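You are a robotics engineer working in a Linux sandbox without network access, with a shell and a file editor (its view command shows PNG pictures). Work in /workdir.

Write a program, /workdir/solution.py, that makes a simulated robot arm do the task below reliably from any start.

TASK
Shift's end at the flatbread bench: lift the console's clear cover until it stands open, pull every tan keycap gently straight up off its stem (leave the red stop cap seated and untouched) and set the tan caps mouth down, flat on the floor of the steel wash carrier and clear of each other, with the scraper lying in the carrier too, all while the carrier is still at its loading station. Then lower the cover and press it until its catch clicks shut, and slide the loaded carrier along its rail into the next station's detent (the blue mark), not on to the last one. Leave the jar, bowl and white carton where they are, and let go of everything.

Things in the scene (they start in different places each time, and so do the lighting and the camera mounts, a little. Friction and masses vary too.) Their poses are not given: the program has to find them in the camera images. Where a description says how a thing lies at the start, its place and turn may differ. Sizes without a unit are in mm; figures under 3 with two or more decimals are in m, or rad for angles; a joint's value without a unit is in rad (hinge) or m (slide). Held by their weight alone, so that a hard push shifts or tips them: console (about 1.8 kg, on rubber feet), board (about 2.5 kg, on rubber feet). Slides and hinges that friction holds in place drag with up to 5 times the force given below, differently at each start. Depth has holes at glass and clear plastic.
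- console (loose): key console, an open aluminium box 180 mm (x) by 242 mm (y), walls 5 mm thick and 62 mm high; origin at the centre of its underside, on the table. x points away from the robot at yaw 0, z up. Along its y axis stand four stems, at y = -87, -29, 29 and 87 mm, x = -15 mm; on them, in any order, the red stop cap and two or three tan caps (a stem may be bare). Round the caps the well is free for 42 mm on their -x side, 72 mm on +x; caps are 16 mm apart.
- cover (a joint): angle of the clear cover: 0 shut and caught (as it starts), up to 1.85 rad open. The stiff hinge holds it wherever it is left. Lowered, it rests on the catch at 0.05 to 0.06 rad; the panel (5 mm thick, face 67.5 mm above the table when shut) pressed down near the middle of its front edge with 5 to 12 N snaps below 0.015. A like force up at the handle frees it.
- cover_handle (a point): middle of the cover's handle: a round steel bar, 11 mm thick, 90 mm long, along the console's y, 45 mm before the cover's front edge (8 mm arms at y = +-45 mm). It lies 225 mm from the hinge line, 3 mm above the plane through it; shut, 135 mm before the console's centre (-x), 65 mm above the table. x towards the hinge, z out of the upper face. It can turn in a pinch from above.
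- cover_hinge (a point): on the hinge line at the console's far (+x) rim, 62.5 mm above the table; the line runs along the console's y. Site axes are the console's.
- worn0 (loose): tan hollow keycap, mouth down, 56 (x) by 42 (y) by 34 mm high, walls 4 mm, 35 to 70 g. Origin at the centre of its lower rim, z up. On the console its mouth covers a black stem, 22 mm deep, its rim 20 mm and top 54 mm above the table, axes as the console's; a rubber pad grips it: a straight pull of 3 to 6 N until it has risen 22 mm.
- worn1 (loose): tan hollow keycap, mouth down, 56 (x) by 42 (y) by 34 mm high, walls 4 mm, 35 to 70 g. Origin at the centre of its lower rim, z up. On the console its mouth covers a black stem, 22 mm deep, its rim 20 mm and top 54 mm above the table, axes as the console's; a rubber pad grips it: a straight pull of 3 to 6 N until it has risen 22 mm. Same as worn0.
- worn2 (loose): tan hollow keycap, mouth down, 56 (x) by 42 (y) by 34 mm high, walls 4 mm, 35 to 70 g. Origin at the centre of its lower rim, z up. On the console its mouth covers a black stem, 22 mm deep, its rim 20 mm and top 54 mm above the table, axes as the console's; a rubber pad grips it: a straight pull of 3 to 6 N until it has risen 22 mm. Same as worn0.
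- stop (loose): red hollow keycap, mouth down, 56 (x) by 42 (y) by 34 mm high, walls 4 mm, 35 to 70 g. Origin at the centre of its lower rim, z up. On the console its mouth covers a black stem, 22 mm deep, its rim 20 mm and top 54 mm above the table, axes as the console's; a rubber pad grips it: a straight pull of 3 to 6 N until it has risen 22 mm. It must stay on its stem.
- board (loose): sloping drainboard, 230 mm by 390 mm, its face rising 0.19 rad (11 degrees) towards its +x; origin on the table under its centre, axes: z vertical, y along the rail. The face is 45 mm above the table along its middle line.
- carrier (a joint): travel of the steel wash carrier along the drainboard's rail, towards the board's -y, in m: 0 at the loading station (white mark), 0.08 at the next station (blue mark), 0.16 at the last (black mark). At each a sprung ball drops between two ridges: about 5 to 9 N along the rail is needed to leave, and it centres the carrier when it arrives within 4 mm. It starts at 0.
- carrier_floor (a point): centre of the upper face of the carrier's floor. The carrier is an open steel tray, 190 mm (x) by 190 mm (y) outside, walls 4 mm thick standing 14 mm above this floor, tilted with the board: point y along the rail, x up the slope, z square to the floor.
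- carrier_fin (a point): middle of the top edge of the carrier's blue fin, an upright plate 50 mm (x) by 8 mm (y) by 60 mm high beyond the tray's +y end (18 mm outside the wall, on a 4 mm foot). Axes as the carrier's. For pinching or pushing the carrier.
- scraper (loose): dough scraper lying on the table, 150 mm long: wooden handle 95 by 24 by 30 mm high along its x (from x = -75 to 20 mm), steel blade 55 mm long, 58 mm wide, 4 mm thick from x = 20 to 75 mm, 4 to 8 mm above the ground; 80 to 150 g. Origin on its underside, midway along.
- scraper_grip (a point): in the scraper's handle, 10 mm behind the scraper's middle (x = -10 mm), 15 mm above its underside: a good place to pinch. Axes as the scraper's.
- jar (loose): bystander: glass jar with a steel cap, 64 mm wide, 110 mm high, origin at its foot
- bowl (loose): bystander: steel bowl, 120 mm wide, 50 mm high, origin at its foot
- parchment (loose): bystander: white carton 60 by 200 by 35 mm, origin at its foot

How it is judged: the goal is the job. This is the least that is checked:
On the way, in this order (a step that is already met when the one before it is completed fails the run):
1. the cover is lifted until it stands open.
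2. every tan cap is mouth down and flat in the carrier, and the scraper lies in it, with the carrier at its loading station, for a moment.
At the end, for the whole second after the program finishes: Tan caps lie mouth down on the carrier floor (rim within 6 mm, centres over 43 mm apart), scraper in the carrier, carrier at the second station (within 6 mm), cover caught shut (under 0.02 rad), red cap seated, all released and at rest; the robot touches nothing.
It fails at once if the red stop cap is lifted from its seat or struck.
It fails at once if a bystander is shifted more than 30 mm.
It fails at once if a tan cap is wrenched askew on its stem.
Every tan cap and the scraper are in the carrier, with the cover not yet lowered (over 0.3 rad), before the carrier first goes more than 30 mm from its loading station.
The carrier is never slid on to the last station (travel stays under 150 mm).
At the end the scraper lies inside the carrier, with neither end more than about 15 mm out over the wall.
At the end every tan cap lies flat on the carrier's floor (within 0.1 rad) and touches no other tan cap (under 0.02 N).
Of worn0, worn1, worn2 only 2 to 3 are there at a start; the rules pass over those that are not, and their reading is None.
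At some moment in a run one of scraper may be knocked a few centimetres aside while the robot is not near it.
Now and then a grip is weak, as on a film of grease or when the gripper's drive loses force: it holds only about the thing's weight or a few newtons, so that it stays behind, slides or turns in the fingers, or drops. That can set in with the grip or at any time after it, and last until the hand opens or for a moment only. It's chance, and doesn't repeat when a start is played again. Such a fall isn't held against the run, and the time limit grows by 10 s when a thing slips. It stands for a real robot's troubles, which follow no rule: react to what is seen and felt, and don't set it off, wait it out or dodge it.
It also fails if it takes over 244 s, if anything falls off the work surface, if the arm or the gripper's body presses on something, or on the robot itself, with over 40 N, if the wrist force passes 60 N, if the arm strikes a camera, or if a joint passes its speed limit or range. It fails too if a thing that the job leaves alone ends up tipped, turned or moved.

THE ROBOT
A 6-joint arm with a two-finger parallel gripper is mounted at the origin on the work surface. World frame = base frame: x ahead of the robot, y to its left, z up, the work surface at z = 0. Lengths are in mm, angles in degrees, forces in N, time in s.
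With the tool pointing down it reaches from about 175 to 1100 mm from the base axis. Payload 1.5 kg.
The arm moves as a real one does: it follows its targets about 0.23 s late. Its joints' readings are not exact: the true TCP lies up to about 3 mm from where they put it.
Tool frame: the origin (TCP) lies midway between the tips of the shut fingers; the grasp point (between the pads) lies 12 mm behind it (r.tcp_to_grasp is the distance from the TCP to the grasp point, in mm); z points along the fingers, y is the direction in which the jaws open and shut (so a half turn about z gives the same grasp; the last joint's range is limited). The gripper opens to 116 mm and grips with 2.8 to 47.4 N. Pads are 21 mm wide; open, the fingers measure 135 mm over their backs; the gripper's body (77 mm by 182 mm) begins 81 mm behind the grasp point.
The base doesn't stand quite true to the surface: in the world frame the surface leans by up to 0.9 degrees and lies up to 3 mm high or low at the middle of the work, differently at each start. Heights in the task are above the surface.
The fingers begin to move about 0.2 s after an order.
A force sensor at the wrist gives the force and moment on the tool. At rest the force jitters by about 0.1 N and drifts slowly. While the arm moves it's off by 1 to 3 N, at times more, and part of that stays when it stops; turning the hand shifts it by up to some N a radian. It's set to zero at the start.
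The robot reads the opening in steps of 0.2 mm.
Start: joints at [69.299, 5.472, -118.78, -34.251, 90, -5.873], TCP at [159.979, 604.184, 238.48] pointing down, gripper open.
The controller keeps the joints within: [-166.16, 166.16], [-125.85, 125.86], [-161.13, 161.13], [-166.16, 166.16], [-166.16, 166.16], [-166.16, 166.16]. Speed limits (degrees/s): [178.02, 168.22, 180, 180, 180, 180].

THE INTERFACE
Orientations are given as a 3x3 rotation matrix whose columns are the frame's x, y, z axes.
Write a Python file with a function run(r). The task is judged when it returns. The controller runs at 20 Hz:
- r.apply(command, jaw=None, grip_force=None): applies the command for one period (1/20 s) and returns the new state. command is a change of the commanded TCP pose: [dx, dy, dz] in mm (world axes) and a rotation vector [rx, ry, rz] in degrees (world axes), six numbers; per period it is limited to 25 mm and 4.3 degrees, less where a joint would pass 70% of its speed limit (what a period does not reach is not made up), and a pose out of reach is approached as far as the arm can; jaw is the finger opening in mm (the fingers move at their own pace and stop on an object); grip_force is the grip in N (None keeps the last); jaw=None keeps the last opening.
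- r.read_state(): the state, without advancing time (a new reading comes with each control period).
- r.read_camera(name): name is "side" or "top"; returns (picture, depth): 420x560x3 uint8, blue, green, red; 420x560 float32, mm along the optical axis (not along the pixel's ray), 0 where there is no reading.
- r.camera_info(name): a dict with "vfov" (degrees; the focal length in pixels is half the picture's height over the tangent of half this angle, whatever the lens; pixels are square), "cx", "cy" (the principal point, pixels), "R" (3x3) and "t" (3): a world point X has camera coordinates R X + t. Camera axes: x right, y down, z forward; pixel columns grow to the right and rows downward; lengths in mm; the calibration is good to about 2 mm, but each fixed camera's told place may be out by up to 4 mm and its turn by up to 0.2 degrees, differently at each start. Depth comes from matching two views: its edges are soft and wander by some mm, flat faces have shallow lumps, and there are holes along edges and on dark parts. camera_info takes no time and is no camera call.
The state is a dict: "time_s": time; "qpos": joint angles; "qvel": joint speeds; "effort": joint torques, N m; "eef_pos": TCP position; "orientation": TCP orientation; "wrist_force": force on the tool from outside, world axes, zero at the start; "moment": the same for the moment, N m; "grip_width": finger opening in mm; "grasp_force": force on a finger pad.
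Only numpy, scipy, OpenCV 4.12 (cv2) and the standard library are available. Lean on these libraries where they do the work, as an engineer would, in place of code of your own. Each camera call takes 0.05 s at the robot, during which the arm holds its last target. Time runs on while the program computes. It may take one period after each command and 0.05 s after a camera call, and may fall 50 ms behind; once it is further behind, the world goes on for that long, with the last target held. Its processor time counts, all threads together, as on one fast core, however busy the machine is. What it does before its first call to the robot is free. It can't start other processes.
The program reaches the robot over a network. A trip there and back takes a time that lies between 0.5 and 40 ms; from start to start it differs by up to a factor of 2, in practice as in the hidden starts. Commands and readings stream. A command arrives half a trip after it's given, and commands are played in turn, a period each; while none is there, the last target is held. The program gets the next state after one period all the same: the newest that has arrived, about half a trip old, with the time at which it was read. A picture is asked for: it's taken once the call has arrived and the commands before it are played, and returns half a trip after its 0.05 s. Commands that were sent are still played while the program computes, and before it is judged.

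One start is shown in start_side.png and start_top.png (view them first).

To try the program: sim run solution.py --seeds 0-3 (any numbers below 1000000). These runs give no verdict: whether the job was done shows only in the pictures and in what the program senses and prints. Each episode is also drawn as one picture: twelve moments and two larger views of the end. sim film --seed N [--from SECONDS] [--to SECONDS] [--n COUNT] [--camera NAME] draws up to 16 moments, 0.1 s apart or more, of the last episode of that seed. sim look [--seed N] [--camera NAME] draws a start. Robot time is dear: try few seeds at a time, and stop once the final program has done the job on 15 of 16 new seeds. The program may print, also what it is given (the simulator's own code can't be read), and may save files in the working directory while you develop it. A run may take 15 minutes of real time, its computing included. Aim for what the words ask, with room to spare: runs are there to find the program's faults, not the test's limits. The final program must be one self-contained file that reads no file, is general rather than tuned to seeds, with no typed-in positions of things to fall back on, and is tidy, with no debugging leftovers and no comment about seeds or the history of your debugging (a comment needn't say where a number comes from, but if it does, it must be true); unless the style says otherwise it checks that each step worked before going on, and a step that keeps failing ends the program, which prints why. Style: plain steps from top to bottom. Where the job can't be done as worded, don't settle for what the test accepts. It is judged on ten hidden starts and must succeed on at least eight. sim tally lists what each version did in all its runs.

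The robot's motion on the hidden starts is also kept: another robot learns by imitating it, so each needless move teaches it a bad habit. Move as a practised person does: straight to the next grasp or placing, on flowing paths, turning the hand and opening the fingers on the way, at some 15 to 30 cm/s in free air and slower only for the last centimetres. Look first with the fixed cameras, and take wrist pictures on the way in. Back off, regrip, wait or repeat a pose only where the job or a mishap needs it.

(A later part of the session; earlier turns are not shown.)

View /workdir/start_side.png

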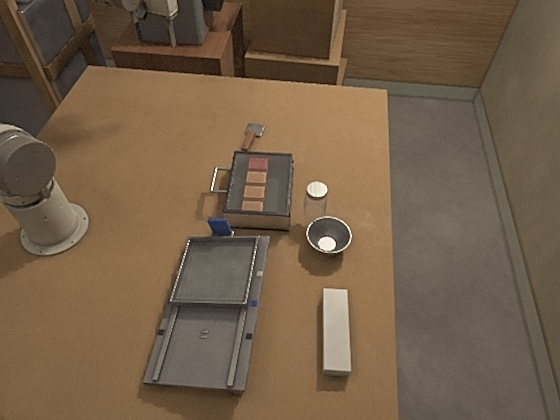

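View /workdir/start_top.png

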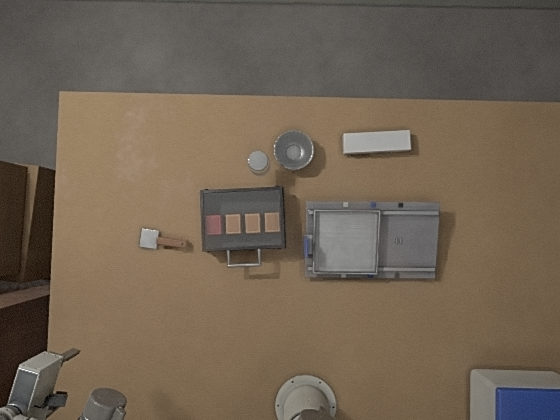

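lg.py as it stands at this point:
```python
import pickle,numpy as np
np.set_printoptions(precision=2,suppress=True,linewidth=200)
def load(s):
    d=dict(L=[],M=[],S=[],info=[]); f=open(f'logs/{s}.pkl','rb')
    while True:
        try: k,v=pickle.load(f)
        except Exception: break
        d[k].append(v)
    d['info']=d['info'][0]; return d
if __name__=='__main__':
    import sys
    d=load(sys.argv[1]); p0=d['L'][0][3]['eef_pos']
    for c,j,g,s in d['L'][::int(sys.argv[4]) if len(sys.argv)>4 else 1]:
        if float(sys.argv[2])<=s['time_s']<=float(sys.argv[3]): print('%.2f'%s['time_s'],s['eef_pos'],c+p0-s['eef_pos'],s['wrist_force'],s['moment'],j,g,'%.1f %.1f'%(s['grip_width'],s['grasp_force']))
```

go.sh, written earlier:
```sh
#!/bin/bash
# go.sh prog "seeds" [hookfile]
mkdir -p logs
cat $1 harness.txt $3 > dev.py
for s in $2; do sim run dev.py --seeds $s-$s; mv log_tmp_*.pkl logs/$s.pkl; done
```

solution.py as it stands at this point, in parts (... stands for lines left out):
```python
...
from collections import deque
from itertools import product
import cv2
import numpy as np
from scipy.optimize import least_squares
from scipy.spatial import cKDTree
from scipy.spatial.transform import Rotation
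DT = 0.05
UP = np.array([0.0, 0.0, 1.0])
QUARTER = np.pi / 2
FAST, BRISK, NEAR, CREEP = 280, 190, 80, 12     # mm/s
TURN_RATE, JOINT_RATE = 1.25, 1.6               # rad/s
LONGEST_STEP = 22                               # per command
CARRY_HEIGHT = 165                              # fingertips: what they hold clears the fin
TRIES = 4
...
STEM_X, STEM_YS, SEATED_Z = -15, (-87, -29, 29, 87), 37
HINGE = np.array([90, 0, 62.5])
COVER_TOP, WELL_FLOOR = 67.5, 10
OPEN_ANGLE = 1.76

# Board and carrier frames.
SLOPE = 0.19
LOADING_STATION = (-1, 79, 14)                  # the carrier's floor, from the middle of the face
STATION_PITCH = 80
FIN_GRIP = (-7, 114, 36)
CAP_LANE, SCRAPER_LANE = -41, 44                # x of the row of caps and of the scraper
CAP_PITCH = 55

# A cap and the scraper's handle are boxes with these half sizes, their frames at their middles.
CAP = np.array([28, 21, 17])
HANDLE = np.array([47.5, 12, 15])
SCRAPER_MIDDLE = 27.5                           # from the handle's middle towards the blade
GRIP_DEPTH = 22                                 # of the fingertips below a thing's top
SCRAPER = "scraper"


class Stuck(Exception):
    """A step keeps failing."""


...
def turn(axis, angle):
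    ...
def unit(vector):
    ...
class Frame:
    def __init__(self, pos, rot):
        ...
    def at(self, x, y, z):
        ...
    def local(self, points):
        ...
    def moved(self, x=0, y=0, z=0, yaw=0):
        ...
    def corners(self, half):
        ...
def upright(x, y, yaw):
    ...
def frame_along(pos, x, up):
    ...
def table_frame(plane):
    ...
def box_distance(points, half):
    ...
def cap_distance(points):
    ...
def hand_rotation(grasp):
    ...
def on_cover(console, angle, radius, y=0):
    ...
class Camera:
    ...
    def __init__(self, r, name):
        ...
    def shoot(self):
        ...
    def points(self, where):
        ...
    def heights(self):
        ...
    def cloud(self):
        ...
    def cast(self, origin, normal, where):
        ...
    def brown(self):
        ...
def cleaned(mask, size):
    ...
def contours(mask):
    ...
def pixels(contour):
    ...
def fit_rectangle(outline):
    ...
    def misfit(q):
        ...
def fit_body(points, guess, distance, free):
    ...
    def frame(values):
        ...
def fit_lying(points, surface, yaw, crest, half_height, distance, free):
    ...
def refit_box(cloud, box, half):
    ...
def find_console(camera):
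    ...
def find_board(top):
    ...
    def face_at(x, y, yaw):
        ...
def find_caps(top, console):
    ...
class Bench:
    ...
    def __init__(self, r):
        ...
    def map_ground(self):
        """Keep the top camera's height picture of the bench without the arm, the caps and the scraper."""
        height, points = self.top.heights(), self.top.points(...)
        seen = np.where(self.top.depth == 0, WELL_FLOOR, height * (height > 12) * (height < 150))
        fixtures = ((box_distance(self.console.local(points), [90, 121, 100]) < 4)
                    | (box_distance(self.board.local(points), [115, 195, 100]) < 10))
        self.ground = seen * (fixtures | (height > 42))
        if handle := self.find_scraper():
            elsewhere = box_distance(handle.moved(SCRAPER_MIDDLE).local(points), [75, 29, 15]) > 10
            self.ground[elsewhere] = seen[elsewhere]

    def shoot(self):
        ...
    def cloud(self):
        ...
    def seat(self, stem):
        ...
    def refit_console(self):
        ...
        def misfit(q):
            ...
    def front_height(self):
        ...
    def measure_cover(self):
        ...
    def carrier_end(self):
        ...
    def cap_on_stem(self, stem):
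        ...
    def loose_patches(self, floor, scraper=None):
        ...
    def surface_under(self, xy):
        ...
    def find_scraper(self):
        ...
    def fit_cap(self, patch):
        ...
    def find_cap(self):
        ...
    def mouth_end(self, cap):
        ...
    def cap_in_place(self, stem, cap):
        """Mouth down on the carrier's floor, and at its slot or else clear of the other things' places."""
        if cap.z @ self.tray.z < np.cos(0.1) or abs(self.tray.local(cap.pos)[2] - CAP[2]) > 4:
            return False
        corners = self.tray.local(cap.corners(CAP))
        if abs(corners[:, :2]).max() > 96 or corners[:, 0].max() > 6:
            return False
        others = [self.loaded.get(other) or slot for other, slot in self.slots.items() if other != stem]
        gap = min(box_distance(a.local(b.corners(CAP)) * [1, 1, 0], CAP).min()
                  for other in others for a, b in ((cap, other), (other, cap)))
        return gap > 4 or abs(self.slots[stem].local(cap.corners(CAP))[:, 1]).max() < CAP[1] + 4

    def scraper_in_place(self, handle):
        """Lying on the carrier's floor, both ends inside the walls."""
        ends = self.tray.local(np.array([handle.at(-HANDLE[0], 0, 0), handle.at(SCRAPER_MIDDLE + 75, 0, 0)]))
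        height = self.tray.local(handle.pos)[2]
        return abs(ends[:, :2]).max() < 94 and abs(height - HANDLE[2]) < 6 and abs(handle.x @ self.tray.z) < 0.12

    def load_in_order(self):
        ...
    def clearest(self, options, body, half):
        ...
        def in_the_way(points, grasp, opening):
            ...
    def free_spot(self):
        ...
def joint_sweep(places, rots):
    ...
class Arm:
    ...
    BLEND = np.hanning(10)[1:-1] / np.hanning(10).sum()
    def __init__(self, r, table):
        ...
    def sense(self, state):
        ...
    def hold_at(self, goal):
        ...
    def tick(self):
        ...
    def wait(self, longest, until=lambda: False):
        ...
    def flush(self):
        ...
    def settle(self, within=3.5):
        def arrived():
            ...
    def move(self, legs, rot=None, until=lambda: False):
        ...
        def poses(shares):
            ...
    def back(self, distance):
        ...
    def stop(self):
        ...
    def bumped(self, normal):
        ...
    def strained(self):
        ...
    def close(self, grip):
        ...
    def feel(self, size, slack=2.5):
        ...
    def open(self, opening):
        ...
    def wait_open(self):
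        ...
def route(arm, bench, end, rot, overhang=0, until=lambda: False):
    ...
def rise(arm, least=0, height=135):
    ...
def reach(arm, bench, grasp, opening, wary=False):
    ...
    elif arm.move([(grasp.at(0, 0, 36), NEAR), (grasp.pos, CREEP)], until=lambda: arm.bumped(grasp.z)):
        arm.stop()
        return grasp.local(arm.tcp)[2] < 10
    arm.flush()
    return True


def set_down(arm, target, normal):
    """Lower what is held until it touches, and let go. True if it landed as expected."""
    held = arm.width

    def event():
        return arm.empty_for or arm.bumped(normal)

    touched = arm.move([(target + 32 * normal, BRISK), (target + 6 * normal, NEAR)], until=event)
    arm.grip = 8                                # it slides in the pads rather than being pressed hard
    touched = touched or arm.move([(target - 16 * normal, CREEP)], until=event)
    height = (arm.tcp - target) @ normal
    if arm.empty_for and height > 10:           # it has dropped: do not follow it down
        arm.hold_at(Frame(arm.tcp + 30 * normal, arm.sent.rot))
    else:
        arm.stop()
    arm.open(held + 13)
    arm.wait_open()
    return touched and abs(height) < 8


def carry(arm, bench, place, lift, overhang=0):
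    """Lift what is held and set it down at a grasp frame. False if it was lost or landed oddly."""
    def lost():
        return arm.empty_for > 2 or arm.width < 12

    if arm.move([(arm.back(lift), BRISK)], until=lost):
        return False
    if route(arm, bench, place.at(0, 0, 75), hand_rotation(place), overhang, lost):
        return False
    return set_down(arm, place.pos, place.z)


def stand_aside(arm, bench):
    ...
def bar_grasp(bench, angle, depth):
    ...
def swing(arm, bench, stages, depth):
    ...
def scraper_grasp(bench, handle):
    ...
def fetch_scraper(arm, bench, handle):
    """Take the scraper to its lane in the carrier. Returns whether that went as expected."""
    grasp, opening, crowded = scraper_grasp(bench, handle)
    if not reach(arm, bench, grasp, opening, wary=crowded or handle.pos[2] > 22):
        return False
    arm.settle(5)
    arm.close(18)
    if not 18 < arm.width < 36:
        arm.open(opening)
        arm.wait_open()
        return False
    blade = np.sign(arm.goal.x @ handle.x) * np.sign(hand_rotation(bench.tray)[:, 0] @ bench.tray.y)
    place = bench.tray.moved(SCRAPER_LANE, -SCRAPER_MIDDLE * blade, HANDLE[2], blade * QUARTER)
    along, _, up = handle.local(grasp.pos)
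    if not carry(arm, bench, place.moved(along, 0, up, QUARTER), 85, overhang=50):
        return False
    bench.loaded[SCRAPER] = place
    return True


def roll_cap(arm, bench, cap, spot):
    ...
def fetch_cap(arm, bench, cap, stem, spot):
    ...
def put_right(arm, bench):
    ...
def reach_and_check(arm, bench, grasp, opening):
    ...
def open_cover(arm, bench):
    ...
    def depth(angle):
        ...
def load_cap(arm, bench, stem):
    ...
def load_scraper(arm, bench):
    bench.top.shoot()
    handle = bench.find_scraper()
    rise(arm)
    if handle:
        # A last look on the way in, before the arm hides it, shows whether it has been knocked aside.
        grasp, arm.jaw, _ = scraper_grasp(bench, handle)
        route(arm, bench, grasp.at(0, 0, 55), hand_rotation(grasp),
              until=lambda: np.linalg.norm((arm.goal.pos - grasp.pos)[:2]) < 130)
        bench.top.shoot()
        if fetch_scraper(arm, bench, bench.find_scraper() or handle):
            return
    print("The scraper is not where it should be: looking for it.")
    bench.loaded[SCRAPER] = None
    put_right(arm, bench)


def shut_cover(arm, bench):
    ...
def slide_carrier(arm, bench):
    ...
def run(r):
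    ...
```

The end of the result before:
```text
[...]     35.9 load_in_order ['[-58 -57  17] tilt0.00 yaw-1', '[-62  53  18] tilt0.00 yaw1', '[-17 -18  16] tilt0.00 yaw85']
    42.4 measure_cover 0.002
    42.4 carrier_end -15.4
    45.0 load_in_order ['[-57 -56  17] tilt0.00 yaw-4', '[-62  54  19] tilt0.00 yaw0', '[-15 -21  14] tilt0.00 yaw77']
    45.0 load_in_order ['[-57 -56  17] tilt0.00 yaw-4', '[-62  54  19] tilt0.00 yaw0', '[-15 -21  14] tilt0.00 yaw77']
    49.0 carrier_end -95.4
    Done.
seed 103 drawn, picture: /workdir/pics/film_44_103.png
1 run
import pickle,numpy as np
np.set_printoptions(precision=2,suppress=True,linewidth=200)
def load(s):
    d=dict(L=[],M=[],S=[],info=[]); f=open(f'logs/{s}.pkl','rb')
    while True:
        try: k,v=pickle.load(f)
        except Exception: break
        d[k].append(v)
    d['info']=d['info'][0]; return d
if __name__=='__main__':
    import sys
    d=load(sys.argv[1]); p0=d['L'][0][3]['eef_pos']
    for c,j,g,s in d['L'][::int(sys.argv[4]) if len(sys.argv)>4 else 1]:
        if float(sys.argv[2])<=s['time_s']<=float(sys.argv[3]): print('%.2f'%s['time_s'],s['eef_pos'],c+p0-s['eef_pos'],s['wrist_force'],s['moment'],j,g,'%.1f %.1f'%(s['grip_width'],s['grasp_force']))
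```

```bash
cd /workdir && python3 lg.py 101 14.4 16.0; echo; python3 lg.py 101 39.3 41.6; sim film --seed 101 --from 54 --to 58.4 --n 4 --camera top
```

```text
14.42 [ 490.51 -123.33  146.19] [  3.34 -25.82 -38.82] [ 0.58 -0.09  0.16] [-0.01  0.15  0.01] 0 14 55.9 14.0
14.47 [ 490.74 -130.31  140.75] [  4.78 -19.23 -41.51] [-0.82 -0.51  0.03] [-0.01  0.15  0.02] 0 14 55.9 14.0
14.52 [ 491.33 -136.01  134.61] [  5.69 -13.72 -42.59] [-0.06  0.14 -0.34] [-0.03  0.15 -0.  ] 0 14 55.9 14.0
14.57 [ 491.87 -140.19  127.45] [  6.42  -9.68 -41.49] [-1.66  0.18  0.45] [-0.04  0.15  0.01] 0 14 55.9 14.0
14.62 [ 492.28 -143.    119.54] [  7.06  -7.   -38.61] [-1.09 -0.55  0.28] [-0.01  0.14  0.01] 0 14 55.9 14.0
14.67 [ 492.49 -144.65  111.28] [  7.75  -5.45 -34.66] [-1.01 -0.47  0.14] [-0.01  0.14  0.01] 0 14 55.9 14.0
14.72 [ 492.47 -145.43  103.06] [  8.59  -4.77 -30.36] [-1.94 -0.76 -0.52] [0.02 0.15 0.01] 0 8 55.9 8.0
14.77 [ 492.35 -145.7    95.45] [  9.45  -4.59 -26.28] [-0.53  0.22 -0.64] [0.02 0.15 0.01] 0 8 55.9 8.0
14.82 [ 492.29 -145.69   88.65] [ 10.13  -4.67 -22.45] [-0.85  0.47 -0.99] [0.03 0.17 0.02] 0 8 55.9 8.0
14.87 [ 492.8  -145.87   83.04] [ 10.08  -4.54 -19.09] [-0.07  0.95 -0.91] [0.03 0.17 0.  ] 0 8 55.9 8.0
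14.92 [ 493.7  -146.31   78.43] [  9.51  -4.14 -16.01] [-0.39  0.85 -0.82] [0.02 0.16 0.01] 0 8 55.9 8.0
14.97 [ 494.68 -146.78   74.47] [  8.73  -3.69 -13.03] [-0.24  1.22 -0.81] [0.03 0.17 0.02] 0 8 55.9 8.0
15.02 [ 496.11 -147.44   71.38] [  7.44  -3.05 -10.61] [ 0.06  0.6  -0.93] [0.01 0.16 0.01] 0 8 55.9 8.0
15.07 [ 497.81 -148.12   68.91] [ 5.86 -2.39 -8.72] [ 0.07  0.13 -0.21] [0.03 0.15 0.01] 0 8 55.9 8.0
15.12 [ 499.31 -148.83   66.8 ] [ 4.48 -1.69 -7.19] [ 0.07  0.09 -0.21] [0.04 0.15 0.01] 0 8 55.9 8.0
15.17 [ 500.57 -149.4    65.13] [ 3.34 -1.13 -6.1 ] [-0.23  0.3  -0.79] [0.02 0.15 0.01] 0 8 55.9 8.0
15.22 [ 501.52 -149.86   63.83] [ 2.51 -0.69 -5.39] [-0.15  0.32 -0.92] [0.02 0.16 0.01] 0 8 55.9 8.0
15.27 [ 502.23 -150.15   62.81] [ 1.93 -0.41 -4.95] [-0.49 -0.07 -0.06] [0.02 0.15 0.02] 0 8 55.9 8.0
15.32 [ 502.72 -150.37   61.96] [ 1.56 -0.21 -4.68] [-0.36  0.14 -0.34] [0.02 0.15 0.02] 0 8 55.9 8.0
15.37 [ 503.06 -150.54   61.18] [ 1.34 -0.05 -4.48] [-0.43  0.27 -0.08] [0.02 0.15 0.02] 0 8 55.9 8.0
15.42 [ 503.35 -150.66   60.47] [ 1.17  0.05 -4.35] [-0.09  0.25 -0.53] [0.01 0.15 0.02] 0 8 55.9 8.0
15.47 [ 503.71 -150.84   59.96] [ 0.93  0.22 -4.42] [-3.46  0.77  7.24] [0.2  0.71 0.04] 0 8 55.9 8.0
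15.52 [ 504.46 -151.19   59.98] [-0.87  0.38  0.46] [-3.55  1.13  9.9 ] [0.21 0.8  0.04] 68.87800000000001 8 55.9 8.0
15.57 [ 505.16 -151.52   59.95] [-1.57  0.7   0.49] [-5.6   1.39 13.35] [0.25 0.85 0.05] 68.87800000000001 8 56.1 8.0
15.62 [ 505.62 -151.74   60.02] [-2.02  0.92  0.42] [-5.6   1.42 13.32] [0.24 0.85 0.05] 68.87800000000001 8 56.1 8.0
15.67 [ 505.64 -151.77   60.04] [-2.05  0.96  0.4 ] [-4.94  1.15 11.76] [0.19 0.75 0.04] 68.87800000000001 8 56.1 8.0
15.72 [ 505.56 -151.7    59.9 ] [-1.97  0.88  0.54] [-0.09  0.36 -0.04] [0.01 0.12 0.02] 68.87800000000001 8 56.5 0.0
15.77 [ 505.29 -151.59   59.65] [-1.7   0.77  0.79] [-1.01  0.56  0.14] [0.01 0.15 0.01] 68.87800000000001 8 60.5 0.0
15.82 [ 504.91 -151.39   59.41] [-1.32  0.58  1.03] [-0.75  0.44 -0.36] [0.03 0.16 0.02] 68.87800000000001 8 65.5 0.0
15.87 [ 504.75 -151.32   59.6 ] [-1.21  0.51  1.09] [-0.83  0.15 -0.03] [0.03 0.14 0.03] 68.87800000000001 8 67.7 0.0
15.92 [ 504.85 -151.3    60.14] [-1.54  0.51  1.69] [-0.65  0.    0.25] [0.04 0.14 0.02] 68.87800000000001 8 68.5 0.0
15.97 [ 504.95 -151.33   60.68] [-2.21  0.62  3.88] [-0.08 -0.11  0.01] [0.02 0.15 0.01] 68.87800000000001 8 68.7 0.0

39.34 [573.96 -93.75 145.85] [ 10.57 -18.58 -39.57] [-0.49  0.15 -0.75] [-0.03  0.16  0.01] 0 18 23.9 17.9
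39.39 [576.51 -98.15 140.03] [  9.29 -14.33 -39.79] [-0.62 -0.9   0.14] [-0.01  0.17 -0.01] 0 18 23.9 17.9
39.44 [ 578.68 -101.34  133.33] [  8.16 -11.26 -38.13] [ 0.13 -1.05 -0.61] [-0.01  0.17  0.  ] 0 18 23.9 17.9
39.49 [ 580.54 -103.54  126.2 ] [  7.2   -9.17 -35.31] [-0.5  -0.2  -0.84] [0.   0.17 0.01] 0 18 23.9 17.9
39.54 [ 582.15 -104.89  119.09] [  6.42  -7.91 -32.11] [-0.29  0.22 -0.88] [ 0.02  0.19 -0.01] 0 8 23.9 8.0
39.59 [ 583.45 -105.8   112.32] [  5.85  -7.1  -28.88] [ 0.02  0.16 -1.52] [ 0.03  0.18 -0.  ] 0 8 23.9 8.0
39.64 [ 584.64 -106.36  106.25] [  5.28  -6.61 -25.77] [-0.07  0.52 -1.82] [0.01 0.18 0.02] 0 8 23.9 8.0
39.69 [ 585.75 -106.8   100.94] [  4.64  -6.23 -22.72] [ 0.3   0.54 -1.48] [0.03 0.2  0.01] 0 8 23.9 8.0
39.74 [ 586.95 -107.31   96.33] [  3.76  -5.75 -19.64] [-0.32 -0.15 -1.17] [0.05 0.19 0.01] 0 8 23.9 8.0
39.79 [ 588.15 -108.11   92.2 ] [  2.76  -4.97 -16.49] [-0.19  0.45 -2.19] [0.04 0.18 0.01] 0 8 23.9 8.0
39.84 [ 589.02 -108.92   88.29] [  2.04  -4.18 -13.24] [-0.8   0.06 -1.53] [0.03 0.18 0.01] 0 8 23.9 8.0
39.89 [ 589.65 -109.82   84.88] [  1.52  -3.3  -10.42] [-0.34 -0.22 -1.37] [0.04 0.18 0.02] 0 8 23.9 8.0
39.94 [ 590.13 -110.55   82.15] [ 1.16 -2.58 -8.27] [ 0.01  0.07 -0.73] [0.03 0.19 0.02] 0 8 23.9 8.0
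39.99 [ 590.41 -111.15   80.02] [ 1.01 -1.99 -6.72] [-0.77 -0.26 -1.13] [0.03 0.19 0.02] 0 8 23.9 8.0
40.04 [ 590.7  -111.64   78.49] [ 0.84 -1.52 -5.77] [-0.3  -0.04 -1.42] [0.02 0.2  0.  ] 0 8 23.9 8.0
40.09 [ 590.99 -111.95   77.36] [ 0.67 -1.22 -5.22] [ 0.01 -0.4  -1.43] [0.02 0.19 0.01] 0 8 23.9 8.0
40.14 [ 591.24 -112.23   76.49] [ 0.54 -0.96 -4.93] [-0.26 -0.25 -1.19] [0.01 0.18 0.03] 0 8 23.9 8.0
40.19 [ 591.51 -112.45   75.81] [ 0.39 -0.75 -4.84] [-0.66  0.17 -0.11] [0.05 0.23 0.01] 0 8 23.9 8.0
40.24 [ 591.83 -112.62   75.24] [ 0.2  -0.6  -4.85] [-1.23  0.27  0.75] [0.04 0.29 0.01] 0 8 23.9 8.0
40.29 [ 592.02 -112.74   74.59] [ 0.12 -0.49 -4.78] [-1.02  0.13  0.46] [0.03 0.28 0.01] 0 8 23.9 8.0
40.34 [ 592.17 -112.81   73.93] [ 0.1  -0.43 -4.7 ] [-0.86  0.11  0.6 ] [0.02 0.25 0.01] 0 8 23.9 8.0
40.39 [ 592.32 -112.84   73.23] [ 0.07 -0.41 -4.58] [-0.75 -0.13  0.45] [0.02 0.21 0.02] 0 8 23.9 8.0
40.44 [ 592.45 -112.91   72.56] [ 0.06 -0.36 -4.5 ] [-0.48 -0.18  0.28] [0.01 0.16 0.02] 0 8 23.9 8.0
40.49 [ 592.56 -112.92   71.88] [ 0.07 -0.36 -4.4 ] [-0.27 -0.02  0.82] [0.01 0.14 0.02] 0 8 23.9 8.0
40.54 [ 592.69 -112.95   71.22] [ 0.06 -0.35 -4.32] [-0.67  0.23  0.83] [0.02 0.12 0.03] 0 8 23.9 8.0
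40.59 [ 592.75 -112.97   70.53] [ 0.12 -0.34 -4.21] [-0.42 -0.13  0.82] [0.02 0.12 0.03] 0 8 23.9 8.0
40.64 [ 592.79 -112.97   69.84] [ 0.21 -0.35 -4.11] [-0.5  -0.16  0.94] [0.02 0.12 0.02] 0 8 23.9 8.0
40.69 [ 592.85 -113.03   69.17] [ 0.27 -0.31 -4.02] [-0.15  0.01  1.05] [0.02 0.12 0.01] 0 8 23.9 8.0
40.74 [ 592.92 -113.05   68.53] [ 0.32 -0.31 -3.96] [-0.19 -0.22  0.87] [0.02 0.13 0.01] 0 8 23.9 8.0
40.79 [ 593.01 -113.06   67.91] [ 0.35 -0.32 -3.92] [-0.33  0.17  0.39] [0.01 0.13 0.01] 0 8 23.9 8.0
40.84 [ 593.07 -113.1    67.27] [ 0.41 -0.29 -3.86] [-0.29  0.06  0.82] [0.02 0.12 0.01] 0 8 23.9 8.0
40.89 [ 593.21 -113.13   66.71] [ 0.39 -0.27 -3.89] [-0.58 -0.29  0.38] [0.02 0.13 0.01] 0 8 23.9 8.0
40.94 [ 593.29 -113.15   66.08] [ 0.43 -0.26 -3.84] [ 0.02 -0.12  0.69] [0.02 0.13 0.01] 0 8 23.9 8.0
40.99 [ 593.38 -113.19   65.46] [ 0.46 -0.24 -3.8 ] [-0.02  0.01  0.47] [0.03 0.13 0.01] 0 8 23.9 8.0
41.04 [ 593.52 -113.23   64.91] [ 0.44 -0.21 -3.83] [ 0.15 -0.18  0.78] [0.02 0.13 0.01] 0 8 23.9 8.0
41.09 [ 594.14 -113.42   64.9 ] [-0.05 -0.04 -4.4 ] [-2.74  0.21  8.5 ] [0.1  0.48 0.01] 0 8 23.9 12.4
41.14 [ 594.89 -113.67   65.07] [-0.87  0.28  0.31] [-3.7   0.31 10.99] [0.12 0.53 0.02] 36.919 8 23.9 13.6
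41.19 [ 595.72 -113.93   65.26] [-1.7   0.54  0.12] [-3.79  0.51 13.69] [0.13 0.59 0.02] 36.919 8 23.9 14.8
41.24 [ 596.23 -114.1    65.4 ] [-2.21  0.7  -0.01] [-3.59  0.19 11.74] [0.1  0.53 0.02] 36.919 8 23.9 14.3
41.29 [ 596.33 -114.14   65.45] [-2.31  0.74 -0.07] [-2.69  0.11  9.59] [0.08 0.45 0.01] 36.919 8 23.9 13.2
41.34 [ 596.43 -114.15   65.53] [-2.41  0.75 -0.15] [ 2.   -0.29  8.05] [-0.1  -0.64  0.01] 36.919 8 24.5 3.4
41.39 [ 596.72 -114.25   65.68] [-2.7   0.86 -0.3 ] [ 2.24 -0.24  5.17] [ 0.   -0.53  0.01] 36.919 8 28.3 2.1
41.44 [ 596.75 -114.22   65.69] [-2.73  0.83 -0.31] [2.13 0.07 4.59] [-0.01 -0.49  0.01] 36.919 8 33.4 2.0
41.49 [ 596.8  -114.26   65.73] [-2.83  0.87 -0.11] [ 3.05 -0.4   6.3 ] [-0.05 -0.69  0.01] 36.919 8 35.8 2.6
41.54 [ 596.67 -114.22   65.68] [-2.92  0.86  1.01] [ 2.88 -0.44  5.95] [-0.06 -0.63  0.01] 36.919 8 36.4 2.5
41.59 [ 596.47 -114.17   65.59] [-3.26  0.87  3.69] [ 2.13 -0.85  4.91] [-0.1  -0.52  0.  ] 36.919 8 36.8 2.1
picture: /workdir/pics/part_10_101.png
```

```bash
cd /workdir && python3 lg.py 101 53.8 56.2; python3 - <<'E'
from lg import *
import cv2
ims=[]
for sd in (101,103):
    f=cv2.imread({101:'pics/film_43_101.png',103:'pics/film_44_103.png'}[sd]); ims.append(cv2.resize(f[900:1110,740:960],None,fx=3,fy=3,interpolation=cv2.INTER_CUBIC))
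f=cv2.imread('pics/film_42_101.png'); ims.append(cv2.resize(f[900:1110,740:960],None,fx=3,fy=3,interpolation=cv2.INTER_CUBIC))
cv2.imwrite('pics/z.png',np.hstack(ims))
E
```

View /workdir/pics/z.png

```text
53.84 [547.93  16.1   87.37] [-0.19 -0.73 -0.94] [-0.08  6.32  0.56] [0.97 0.08 0.17] 0 3 10.9 1.9
53.89 [547.89  15.83  87.33] [-0.15 -0.47 -0.9 ] [-1.17  0.32  1.45] [ 0.09  0.31 -0.03] 0 3 8.0 3.0
53.94 [547.93  15.94  87.34] [-0.2  -0.57 -0.91] [-1.39  3.    2.2 ] [0.64 0.28 0.08] 0 3 8.0 3.0
53.99 [547.92  15.94  87.32] [-0.19 -0.57 -0.88] [-1.29  3.49  2.3 ] [0.68 0.27 0.09] 0 3 8.0 3.0
54.04 [547.91  15.95  87.32] [-0.18 -0.58 -0.89] [-1.52  3.17  2.57] [0.69 0.27 0.09] 0 3 8.0 3.0
54.09 [547.91  15.94  87.3 ] [-0.18 -0.67 -0.87] [-1.93  3.2   3.56] [ 0.8   0.32 -0.07] 9 20 8.0 20.0
54.14 [547.91  15.96  87.3 ] [-0.22 -1.1  -0.87] [-2.11  3.47  3.35] [ 0.8   0.34 -0.07] 9 20 8.0 20.0
54.19 [547.9   15.95  87.3 ] [-0.3  -2.09 -0.86] [-2.    3.5   3.62] [ 0.81  0.34 -0.06] 9 20 8.0 20.0
54.24 [547.89  15.99  87.3 ] [-0.45 -3.88 -0.85] [-2.63  3.65  2.54] [ 0.81  0.51 -0.07] 9 20 8.0 20.0
54.29 [547.94  15.92  87.32] [-0.72 -6.32 -0.85] [-1.46  2.86  2.19] [0.55 0.3  0.09] 9 20 8.2 1.2
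54.34 [547.92  15.65  87.28] [-0.99 -9.14 -0.79] [-2.23  4.82  3.01] [0.93 0.4  0.16] 9 20 8.8 2.1
54.39 [547.95  14.97  87.27] [ -1.32 -11.88  -0.77] [-3.29  5.52  3.66] [1.16 0.63 0.19] 9 20 9.0 2.6
54.44 [547.98  13.62  87.28] [ -1.67 -14.04  -0.76] [-2.82  4.58  2.2 ] [0.96 0.62 0.16] 9 20 9.0 2.1
54.49 [547.99  11.57  87.26] [ -2.   -15.49  -0.71] [-2.21  3.02  0.29] [0.6  0.49 0.1 ] 9 20 9.0 1.3
54.54 [548.06   8.77  87.25] [ -2.37 -16.2   -0.69] [-0.44  0.59 -0.05] [0.12 0.21 0.03] 9 20 9.0 0.2
54.59 [548.26   5.69  87.4 ] [ -2.89 -16.63  -0.81] [ 0.01  0.52 -0.06] [0.02 0.14 0.01] 9 20 9.0 0.0
54.64 [548.37   2.84  87.41] [ -3.32 -17.29  -0.8 ] [-0.97  2.4  -0.44] [0.39 0.4  0.07] 9 20 9.0 0.8
54.69 [548.45  -0.58  87.43] [ -3.71 -17.38  -0.81] [-1.18  1.52  0.04] [0.3  0.34 0.06] 9 20 9.0 0.7
54.74 [548.45  -4.    87.41] [ -4.03 -17.46  -0.77] [-1.17  1.33  0.46] [0.33 0.35 0.05] 9 20 9.0 0.7
54.79 [548.48  -7.49  87.44] [ -4.38 -17.48  -0.77] [-1.07  1.62  0.17] [0.32 0.37 0.06] 9 20 9.0 0.7
54.84 [548.31 -10.93  87.46] [ -4.52 -17.55  -0.77] [-0.23  1.3   1.58] [0.29 0.18 0.07] 9 20 9.0 0.7
54.89 [547.9  -14.36  87.38] [ -4.42 -17.62  -0.67] [1.24 1.19 0.91] [ 0.27 -0.13  0.05] 9 20 9.0 0.7
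54.94 [547.19 -17.78  87.29] [ -4.03 -17.71  -0.56] [1.24 1.03 0.59] [ 0.27 -0.15  0.04] 9 20 9.0 0.7
54.99 [546.35 -21.2   87.18] [ -3.51 -17.8   -0.44] [1.71 1.81 0.83] [ 0.27 -0.13  0.05] 9 20 9.0 0.7
55.04 [545.61 -24.56  87.26] [ -3.09 -17.95  -0.5 ] [ 1.18  1.28 -0.32] [ 0.27 -0.12  0.05] 9 20 9.0 0.7
55.09 [544.97 -27.96  87.35] [ -2.76 -18.06  -0.56] [ 1.    2.02 -0.8 ] [ 0.26 -0.09  0.06] 9 20 9.0 0.7
55.14 [544.4  -31.35  87.45] [ -2.5  -18.17  -0.64] [ 0.21  1.22 -0.81] [ 0.28 -0.09  0.04] 9 20 9.0 0.7
55.19 [543.98 -34.84  87.6 ] [ -2.4  -18.19  -0.77] [ 0.85  1.84 -0.42] [ 0.27 -0.06  0.06] 9 20 9.0 0.7
55.24 [543.55 -38.3   87.67] [ -2.28 -18.15  -0.82] [ 1.32  0.94 -0.41] [ 0.28 -0.02  0.05] 9 20 9.0 0.7
55.29 [543.19 -41.74  87.75] [ -2.19 -17.8   -0.88] [ 1.02  1.45 -0.78] [ 0.28 -0.01  0.05] 9 20 9.0 0.7
55.34 [542.87 -45.24  87.84] [ -2.1  -16.81  -0.96] [ 0.81  2.05 -1.1 ] [0.28 0.04 0.05] 9 20 9.0 0.7
55.39 [542.51 -48.7   87.87] [ -1.9  -15.11  -0.98] [ 0.77  1.81 -1.49] [0.28 0.08 0.04] 9 20 9.0 0.7
55.44 [542.3  -51.51  87.93] [ -1.78 -13.29  -1.03] [ 0.32  7.2  -1.12] [1.37 0.15 0.24] 9 20 9.0 3.3
55.49 [542.05 -54.24  87.97] [ -1.57 -10.97  -1.07] [ 1.64  3.21 -1.89] [ 0.64 -0.15  0.11] 9 20 9.0 1.7
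55.54 [541.73 -57.31  88.02] [-1.25 -8.   -1.12] [ 0.54  0.8  -1.4 ] [0.18 0.08 0.02] 9 20 9.0 0.5
55.59 [541.46 -59.95  88.1 ] [-0.99 -5.36 -1.2 ] [-0.24 -0.02 -0.25] [-0.01  0.13 -0.01] 9 20 9.0 0.0
55.64 [541.27 -62.01  88.19] [-0.8  -3.3  -1.29] [-0.1  -0.35 -0.06] [-0.01  0.13 -0.01] 9 20 9.0 0.0
55.69 [541.18 -62.99  88.22] [-0.7  -2.31 -1.31] [0.66 2.87 0.98] [ 0.71 -0.08  0.13] 9 20 9.0 1.8
55.74 [541.14 -63.24  88.19] [-0.66 -2.06 -1.29] [1.64 5.28 1.44] [ 1.1  -0.22  0.2 ] 9 20 9.0 2.7
55.79 [541.12 -63.4   88.21] [-0.64 -1.9  -1.31] [2.41 6.06 1.63] [ 1.22 -0.38  0.22] 9 20 9.0 3.0
55.84 [541.1  -63.41  88.16] [-0.63 -1.89 -1.26] [2.39 6.16 1.05] [ 1.26 -0.4   0.23] 34 20 9.0 3.1
55.89 [541.06 -63.43  88.17] [-0.58 -1.88 -1.27] [2.49 6.36 1.3 ] [ 1.3  -0.42  0.24] 34 20 9.0 3.2
55.94 [541.09 -63.45  88.18] [-0.62 -1.85 -1.28] [2.51 6.55 1.34] [ 1.32 -0.42  0.24] 34 20 9.0 3.3
55.99 [541.09 -63.5   88.19] [-0.61 -1.81 -1.29] [2.54 6.16 1.29] [ 1.27 -0.42  0.23] 34 20 9.0 3.2
56.04 [541.06 -63.73  88.17] [-0.58 -1.58 -1.27] [2.21 3.03 0.46] [ 0.52 -0.39  0.1 ] 34 20 9.6 1.4
56.09 [540.78 -64.24  87.99] [-0.3  -1.06 -1.09] [ 0.17 -0.18  0.09] [-0.01  0.12  0.  ] 34 20 13.5 0.0
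56.14 [540.52 -64.53  87.77] [-0.04 -0.78 -0.87] [-0.19 -0.05 -0.15] [-0.    0.13  0.  ] 34 20 19.1 0.0
56.19 [540.46 -64.79  87.73] [ 0.01 -0.52 -0.83] [-0.09 -0.31 -0.12] [-0.    0.13  0.  ] 34 20 25.3 0.0
```

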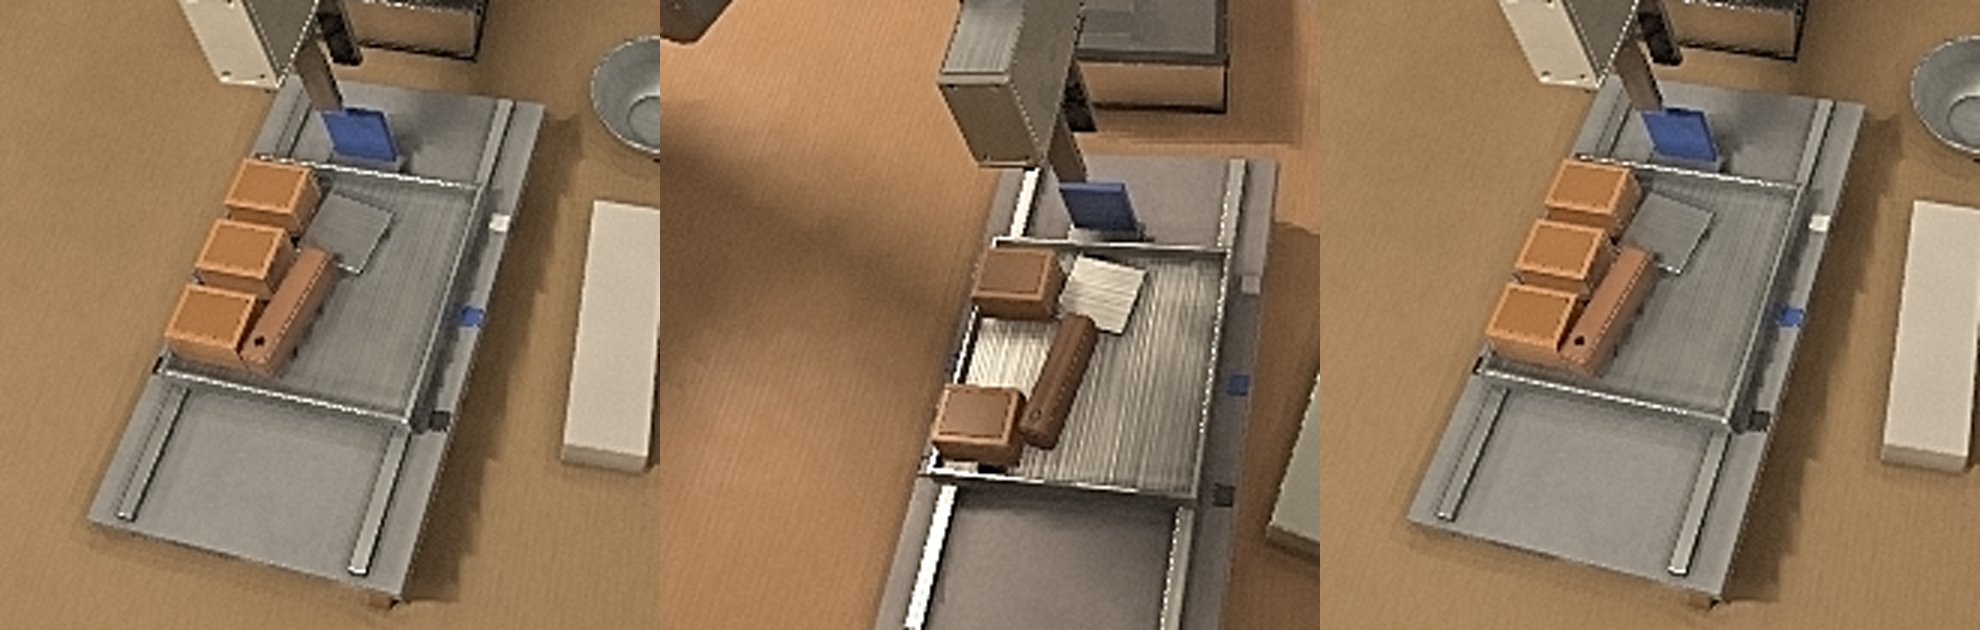

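```bash
cd /workdir && python3 - <<'E'
s=open('solution.py').read()
def rep(a,b):
    global s
    assert s.count(a)==1,a
    s=s.replace(a,b)
rep("""CAP_LANE, SCRAPER_LANE = -41, 44                # x of the row of caps and of the scraper
CAP_PITCH = 55
""","""CAP_LANE, CAP_PITCH = -41, 58                   # the row of caps: a finger's room from the low wall
""")
rep("""SCRAPER_MIDDLE = 27.5                           # from the handle's middle towards the blade
""","""SCRAPER_MIDDLE = 27.5                           # from the handle's middle towards the blade
SCRAPER_HALF = np.array([75, 29, 15])
""")
rep("local(points), [75, 29, 15]) > 10","local(points), SCRAPER_HALF) > 10")
rep("""        ends = self.tray.local(np.array([handle.at(-HANDLE[0], 0, 0), handle.at(SCRAPER_MIDDLE + 75, 0, 0)]))
""","""        ends = self.tray.local(np.array([handle.at(SCRAPER_MIDDLE + end * SCRAPER_HALF[0], 0, 0) for end in (-1, 1)]))
""")
rep("""    def scraper_in_place(self, handle):""","""    def scraper_lane(self):
        \"\"\"The x for the scraper: just above the caps, since things may slide down the carrier's floor.\"\"\"
        caps = [self.loaded.get(stem) or slot for stem, slot in self.slots.items()]
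        return max(self.tray.local(cap.corners(CAP))[:, 0].max() for cap in caps) + 10 + SCRAPER_HALF[1]

    def scraper_in_place(self, handle):""")
rep("bench.tray.moved(SCRAPER_LANE, ","bench.tray.moved(bench.scraper_lane(), ")
rep("""        return False
    arm.settle(5)
    arm.close(18)
""","""        return False
    if SCRAPER not in bench.loaded:             # the last cap has not been checked yet
        bench.shoot()
        if not bench.load_in_order():
            return False
    arm.settle(5)
    arm.close(18)
""")
rep('print("The scraper is not where it should be: looking for it.")','print("The scraper or a cap is not where it should be: putting it right.")')
a=s[s.index("def set_down("):s.index("def carry(")]
rep(a,'''def set_down(arm, target, normal):
    """Lower what is held until it touches, and let go. False if it dropped or stopped well short."""
    held = arm.width

    def event():
        return arm.empty_for or arm.bumped(normal)

    if not arm.move([(target + 32 * normal, BRISK), (target + 6 * normal, NEAR)], until=event):
        arm.grip = 8                            # it slides in the pads rather than being pressed hard
        arm.move([(target - 16 * normal, CREEP)], until=event)
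    height = (arm.tcp - target) @ normal
    dropped = arm.empty_for and height > 10
    if dropped:                                 # do not follow it down
        arm.hold_at(Frame(arm.tcp + 30 * normal, arm.sent.rot))
    else:
        arm.stop()
    arm.grip = 8
    arm.open(held + 13)
    arm.wait_open()
    return not dropped and height < 20


''')
rep('''    if not arm.move([(target + 32 * normal, BRISK), (target + 6 * normal, NEAR)], until=event):
        arm.grip = 8                            # it slides in the pads rather than being pressed hard
        arm.move(''','''    early = arm.move([(target + 32 * normal, BRISK), (target + 6 * normal, NEAR)], until=event)
    arm.grip = 8                                # it slides in the pads rather than being pressed hard
    if not early:
        arm.move(''')
rep("""    arm.grip = 8
    arm.open(held + 13)""","""    arm.open(held + 13)""")
open('solution.py','w').write(s)
E
awk 'length>120' solution.py; ./go.sh solution.py "101 104" spy2.txt
```

```text
seed 101: ran (58.03 s, 0.11 s of it while the program computed)
  peaks (forces smoothed over 0.04 s; joint_speed as a share of its limit): {'wrist_N': 24.5, 'joint_speed': 0.32}
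  printed:
    0.0 find_scraper (array([ 14., 240.,  15.]), array([-0.96,  0.26,  0.  ]))
    8.2 measure_cover 1.755
    16.0 set_down (np.True_, np.float64(-0.5))
    18.9 load_in_order ['[-62 -62  18] tilt0.00 yaw0']
    23.9 set_down (np.True_, np.float64(0.0))
    26.7 load_in_order ['[-62 -60  19] tilt0.00 yaw-1', '[-47  -2  18] tilt0.00 yaw0']
    31.7 set_down (np.True_, np.float64(0.0))
    31.7 find_scraper (array([-34., 266.,  15.]), array([-0.96,  0.29,  0.  ]))
    33.6 find_scraper (array([-34., 267.,  15.]), array([-0.95,  0.3 ,  0.  ]))
    35.3 load_in_order ['[-62 -61  18] tilt0.00 yaw0', '[-63  -1  18] tilt0.00 yaw1', '[-45  55  18] tilt0.00 yaw3']
    41.0 set_down (np.True_, np.float64(-0.2))
    43.7 load_in_order ['[-62 -61  18] tilt0.00 yaw0', '[-64  -1  18] tilt0.00 yaw1', '[-63  55  18] tilt0.00 yaw-2', '[ 25 -30  14] tilt0.00 yaw92']
    50.1 measure_cover 0
    50.1 carrier_end -18.6
    52.7 load_in_order ['[-62 -61  18] tilt0.00 yaw-1', '[-62  -2  18] tilt0.00 yaw0', '[-63  55  16] tilt0.00 yaw-3', '[ 26 -31  15] tilt0.00 yaw91']
    52.7 load_in_order ['[-62 -61  18] tilt0.00 yaw-1', '[-62  -2  18] tilt0.00 yaw0', '[-63  55  16] tilt0.00 yaw-3', '[ 26 -31  15] tilt0.00 yaw91']
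    56.6 carrier_end -96.7
    Done.
seed 101 drawn, picture: /workdir/pics/film_45_101.png
1 run
seed 104: ran (58.13 s, 0.11 s of it while the program computed)
  peaks (forces smoothed over 0.04 s; joint_speed as a share of its limit): {'wrist_N': 29.04, 'joint_speed': 0.31}
  printed:
    0.0 find_scraper (array([-122.,  189.,   15.]), array([ 0.97, -0.26,  0.  ]))
    9.3 measure_cover 1.762
    17.1 set_down (np.True_, np.float64(0.4))
    20.0 load_in_order ['[-40 -59  18] tilt0.00 yaw2']
    24.6 set_down (np.True_, np.float64(7.4))
    27.5 load_in_order ['[-41 -58  18] tilt0.00 yaw2', '[-43   2  18] tilt0.00 yaw-1']
    32.5 set_down (np.True_, np.float64(0.5))
    32.5 find_scraper (array([-188.,  227.,   15.]), array([ 1. , -0.1,  0. ]))
    34.2 find_scraper (array([-188.,  226.,   15.]), array([ 0.99, -0.11,  0.  ]))
    35.9 load_in_order ['[-40 -58  19] tilt0.00 yaw1', '[-42   2  19] tilt0.00 yaw-1', '[-38  58  19] tilt0.00 yaw2']
    41.1 set_down (np.True_, np.float64(0.9))
    43.8 load_in_order ['[-39 -58  18] tilt0.00 yaw4', '[-43   3  18] tilt0.00 yaw-2', '[-39  59  20] tilt0.00 yaw-1', '[32 28 16] tilt0.00 yaw-91']
    50.3 measure_cover 0
    50.3 carrier_end -19.8
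    52.7 load_in_order ['[-40 -58  18] tilt0.00 yaw1', '[-42   2  19] tilt0.00 yaw-3', '[-39  58  20] tilt0.00 yaw2', '[31 27 15] tilt0.00 yaw-90']
    52.7 load_in_order ['[-40 -58  18] tilt0.00 yaw1', '[-42   2  19] tilt0.00 yaw-3', '[-39  58  20] tilt0.00 yaw2', '[31 27 15] tilt0.00 yaw-90']
    56.7 carrier_end -99.8
    Done.
seed 104 drawn, picture: /workdir/pics/film_46_104.png
1 run
```

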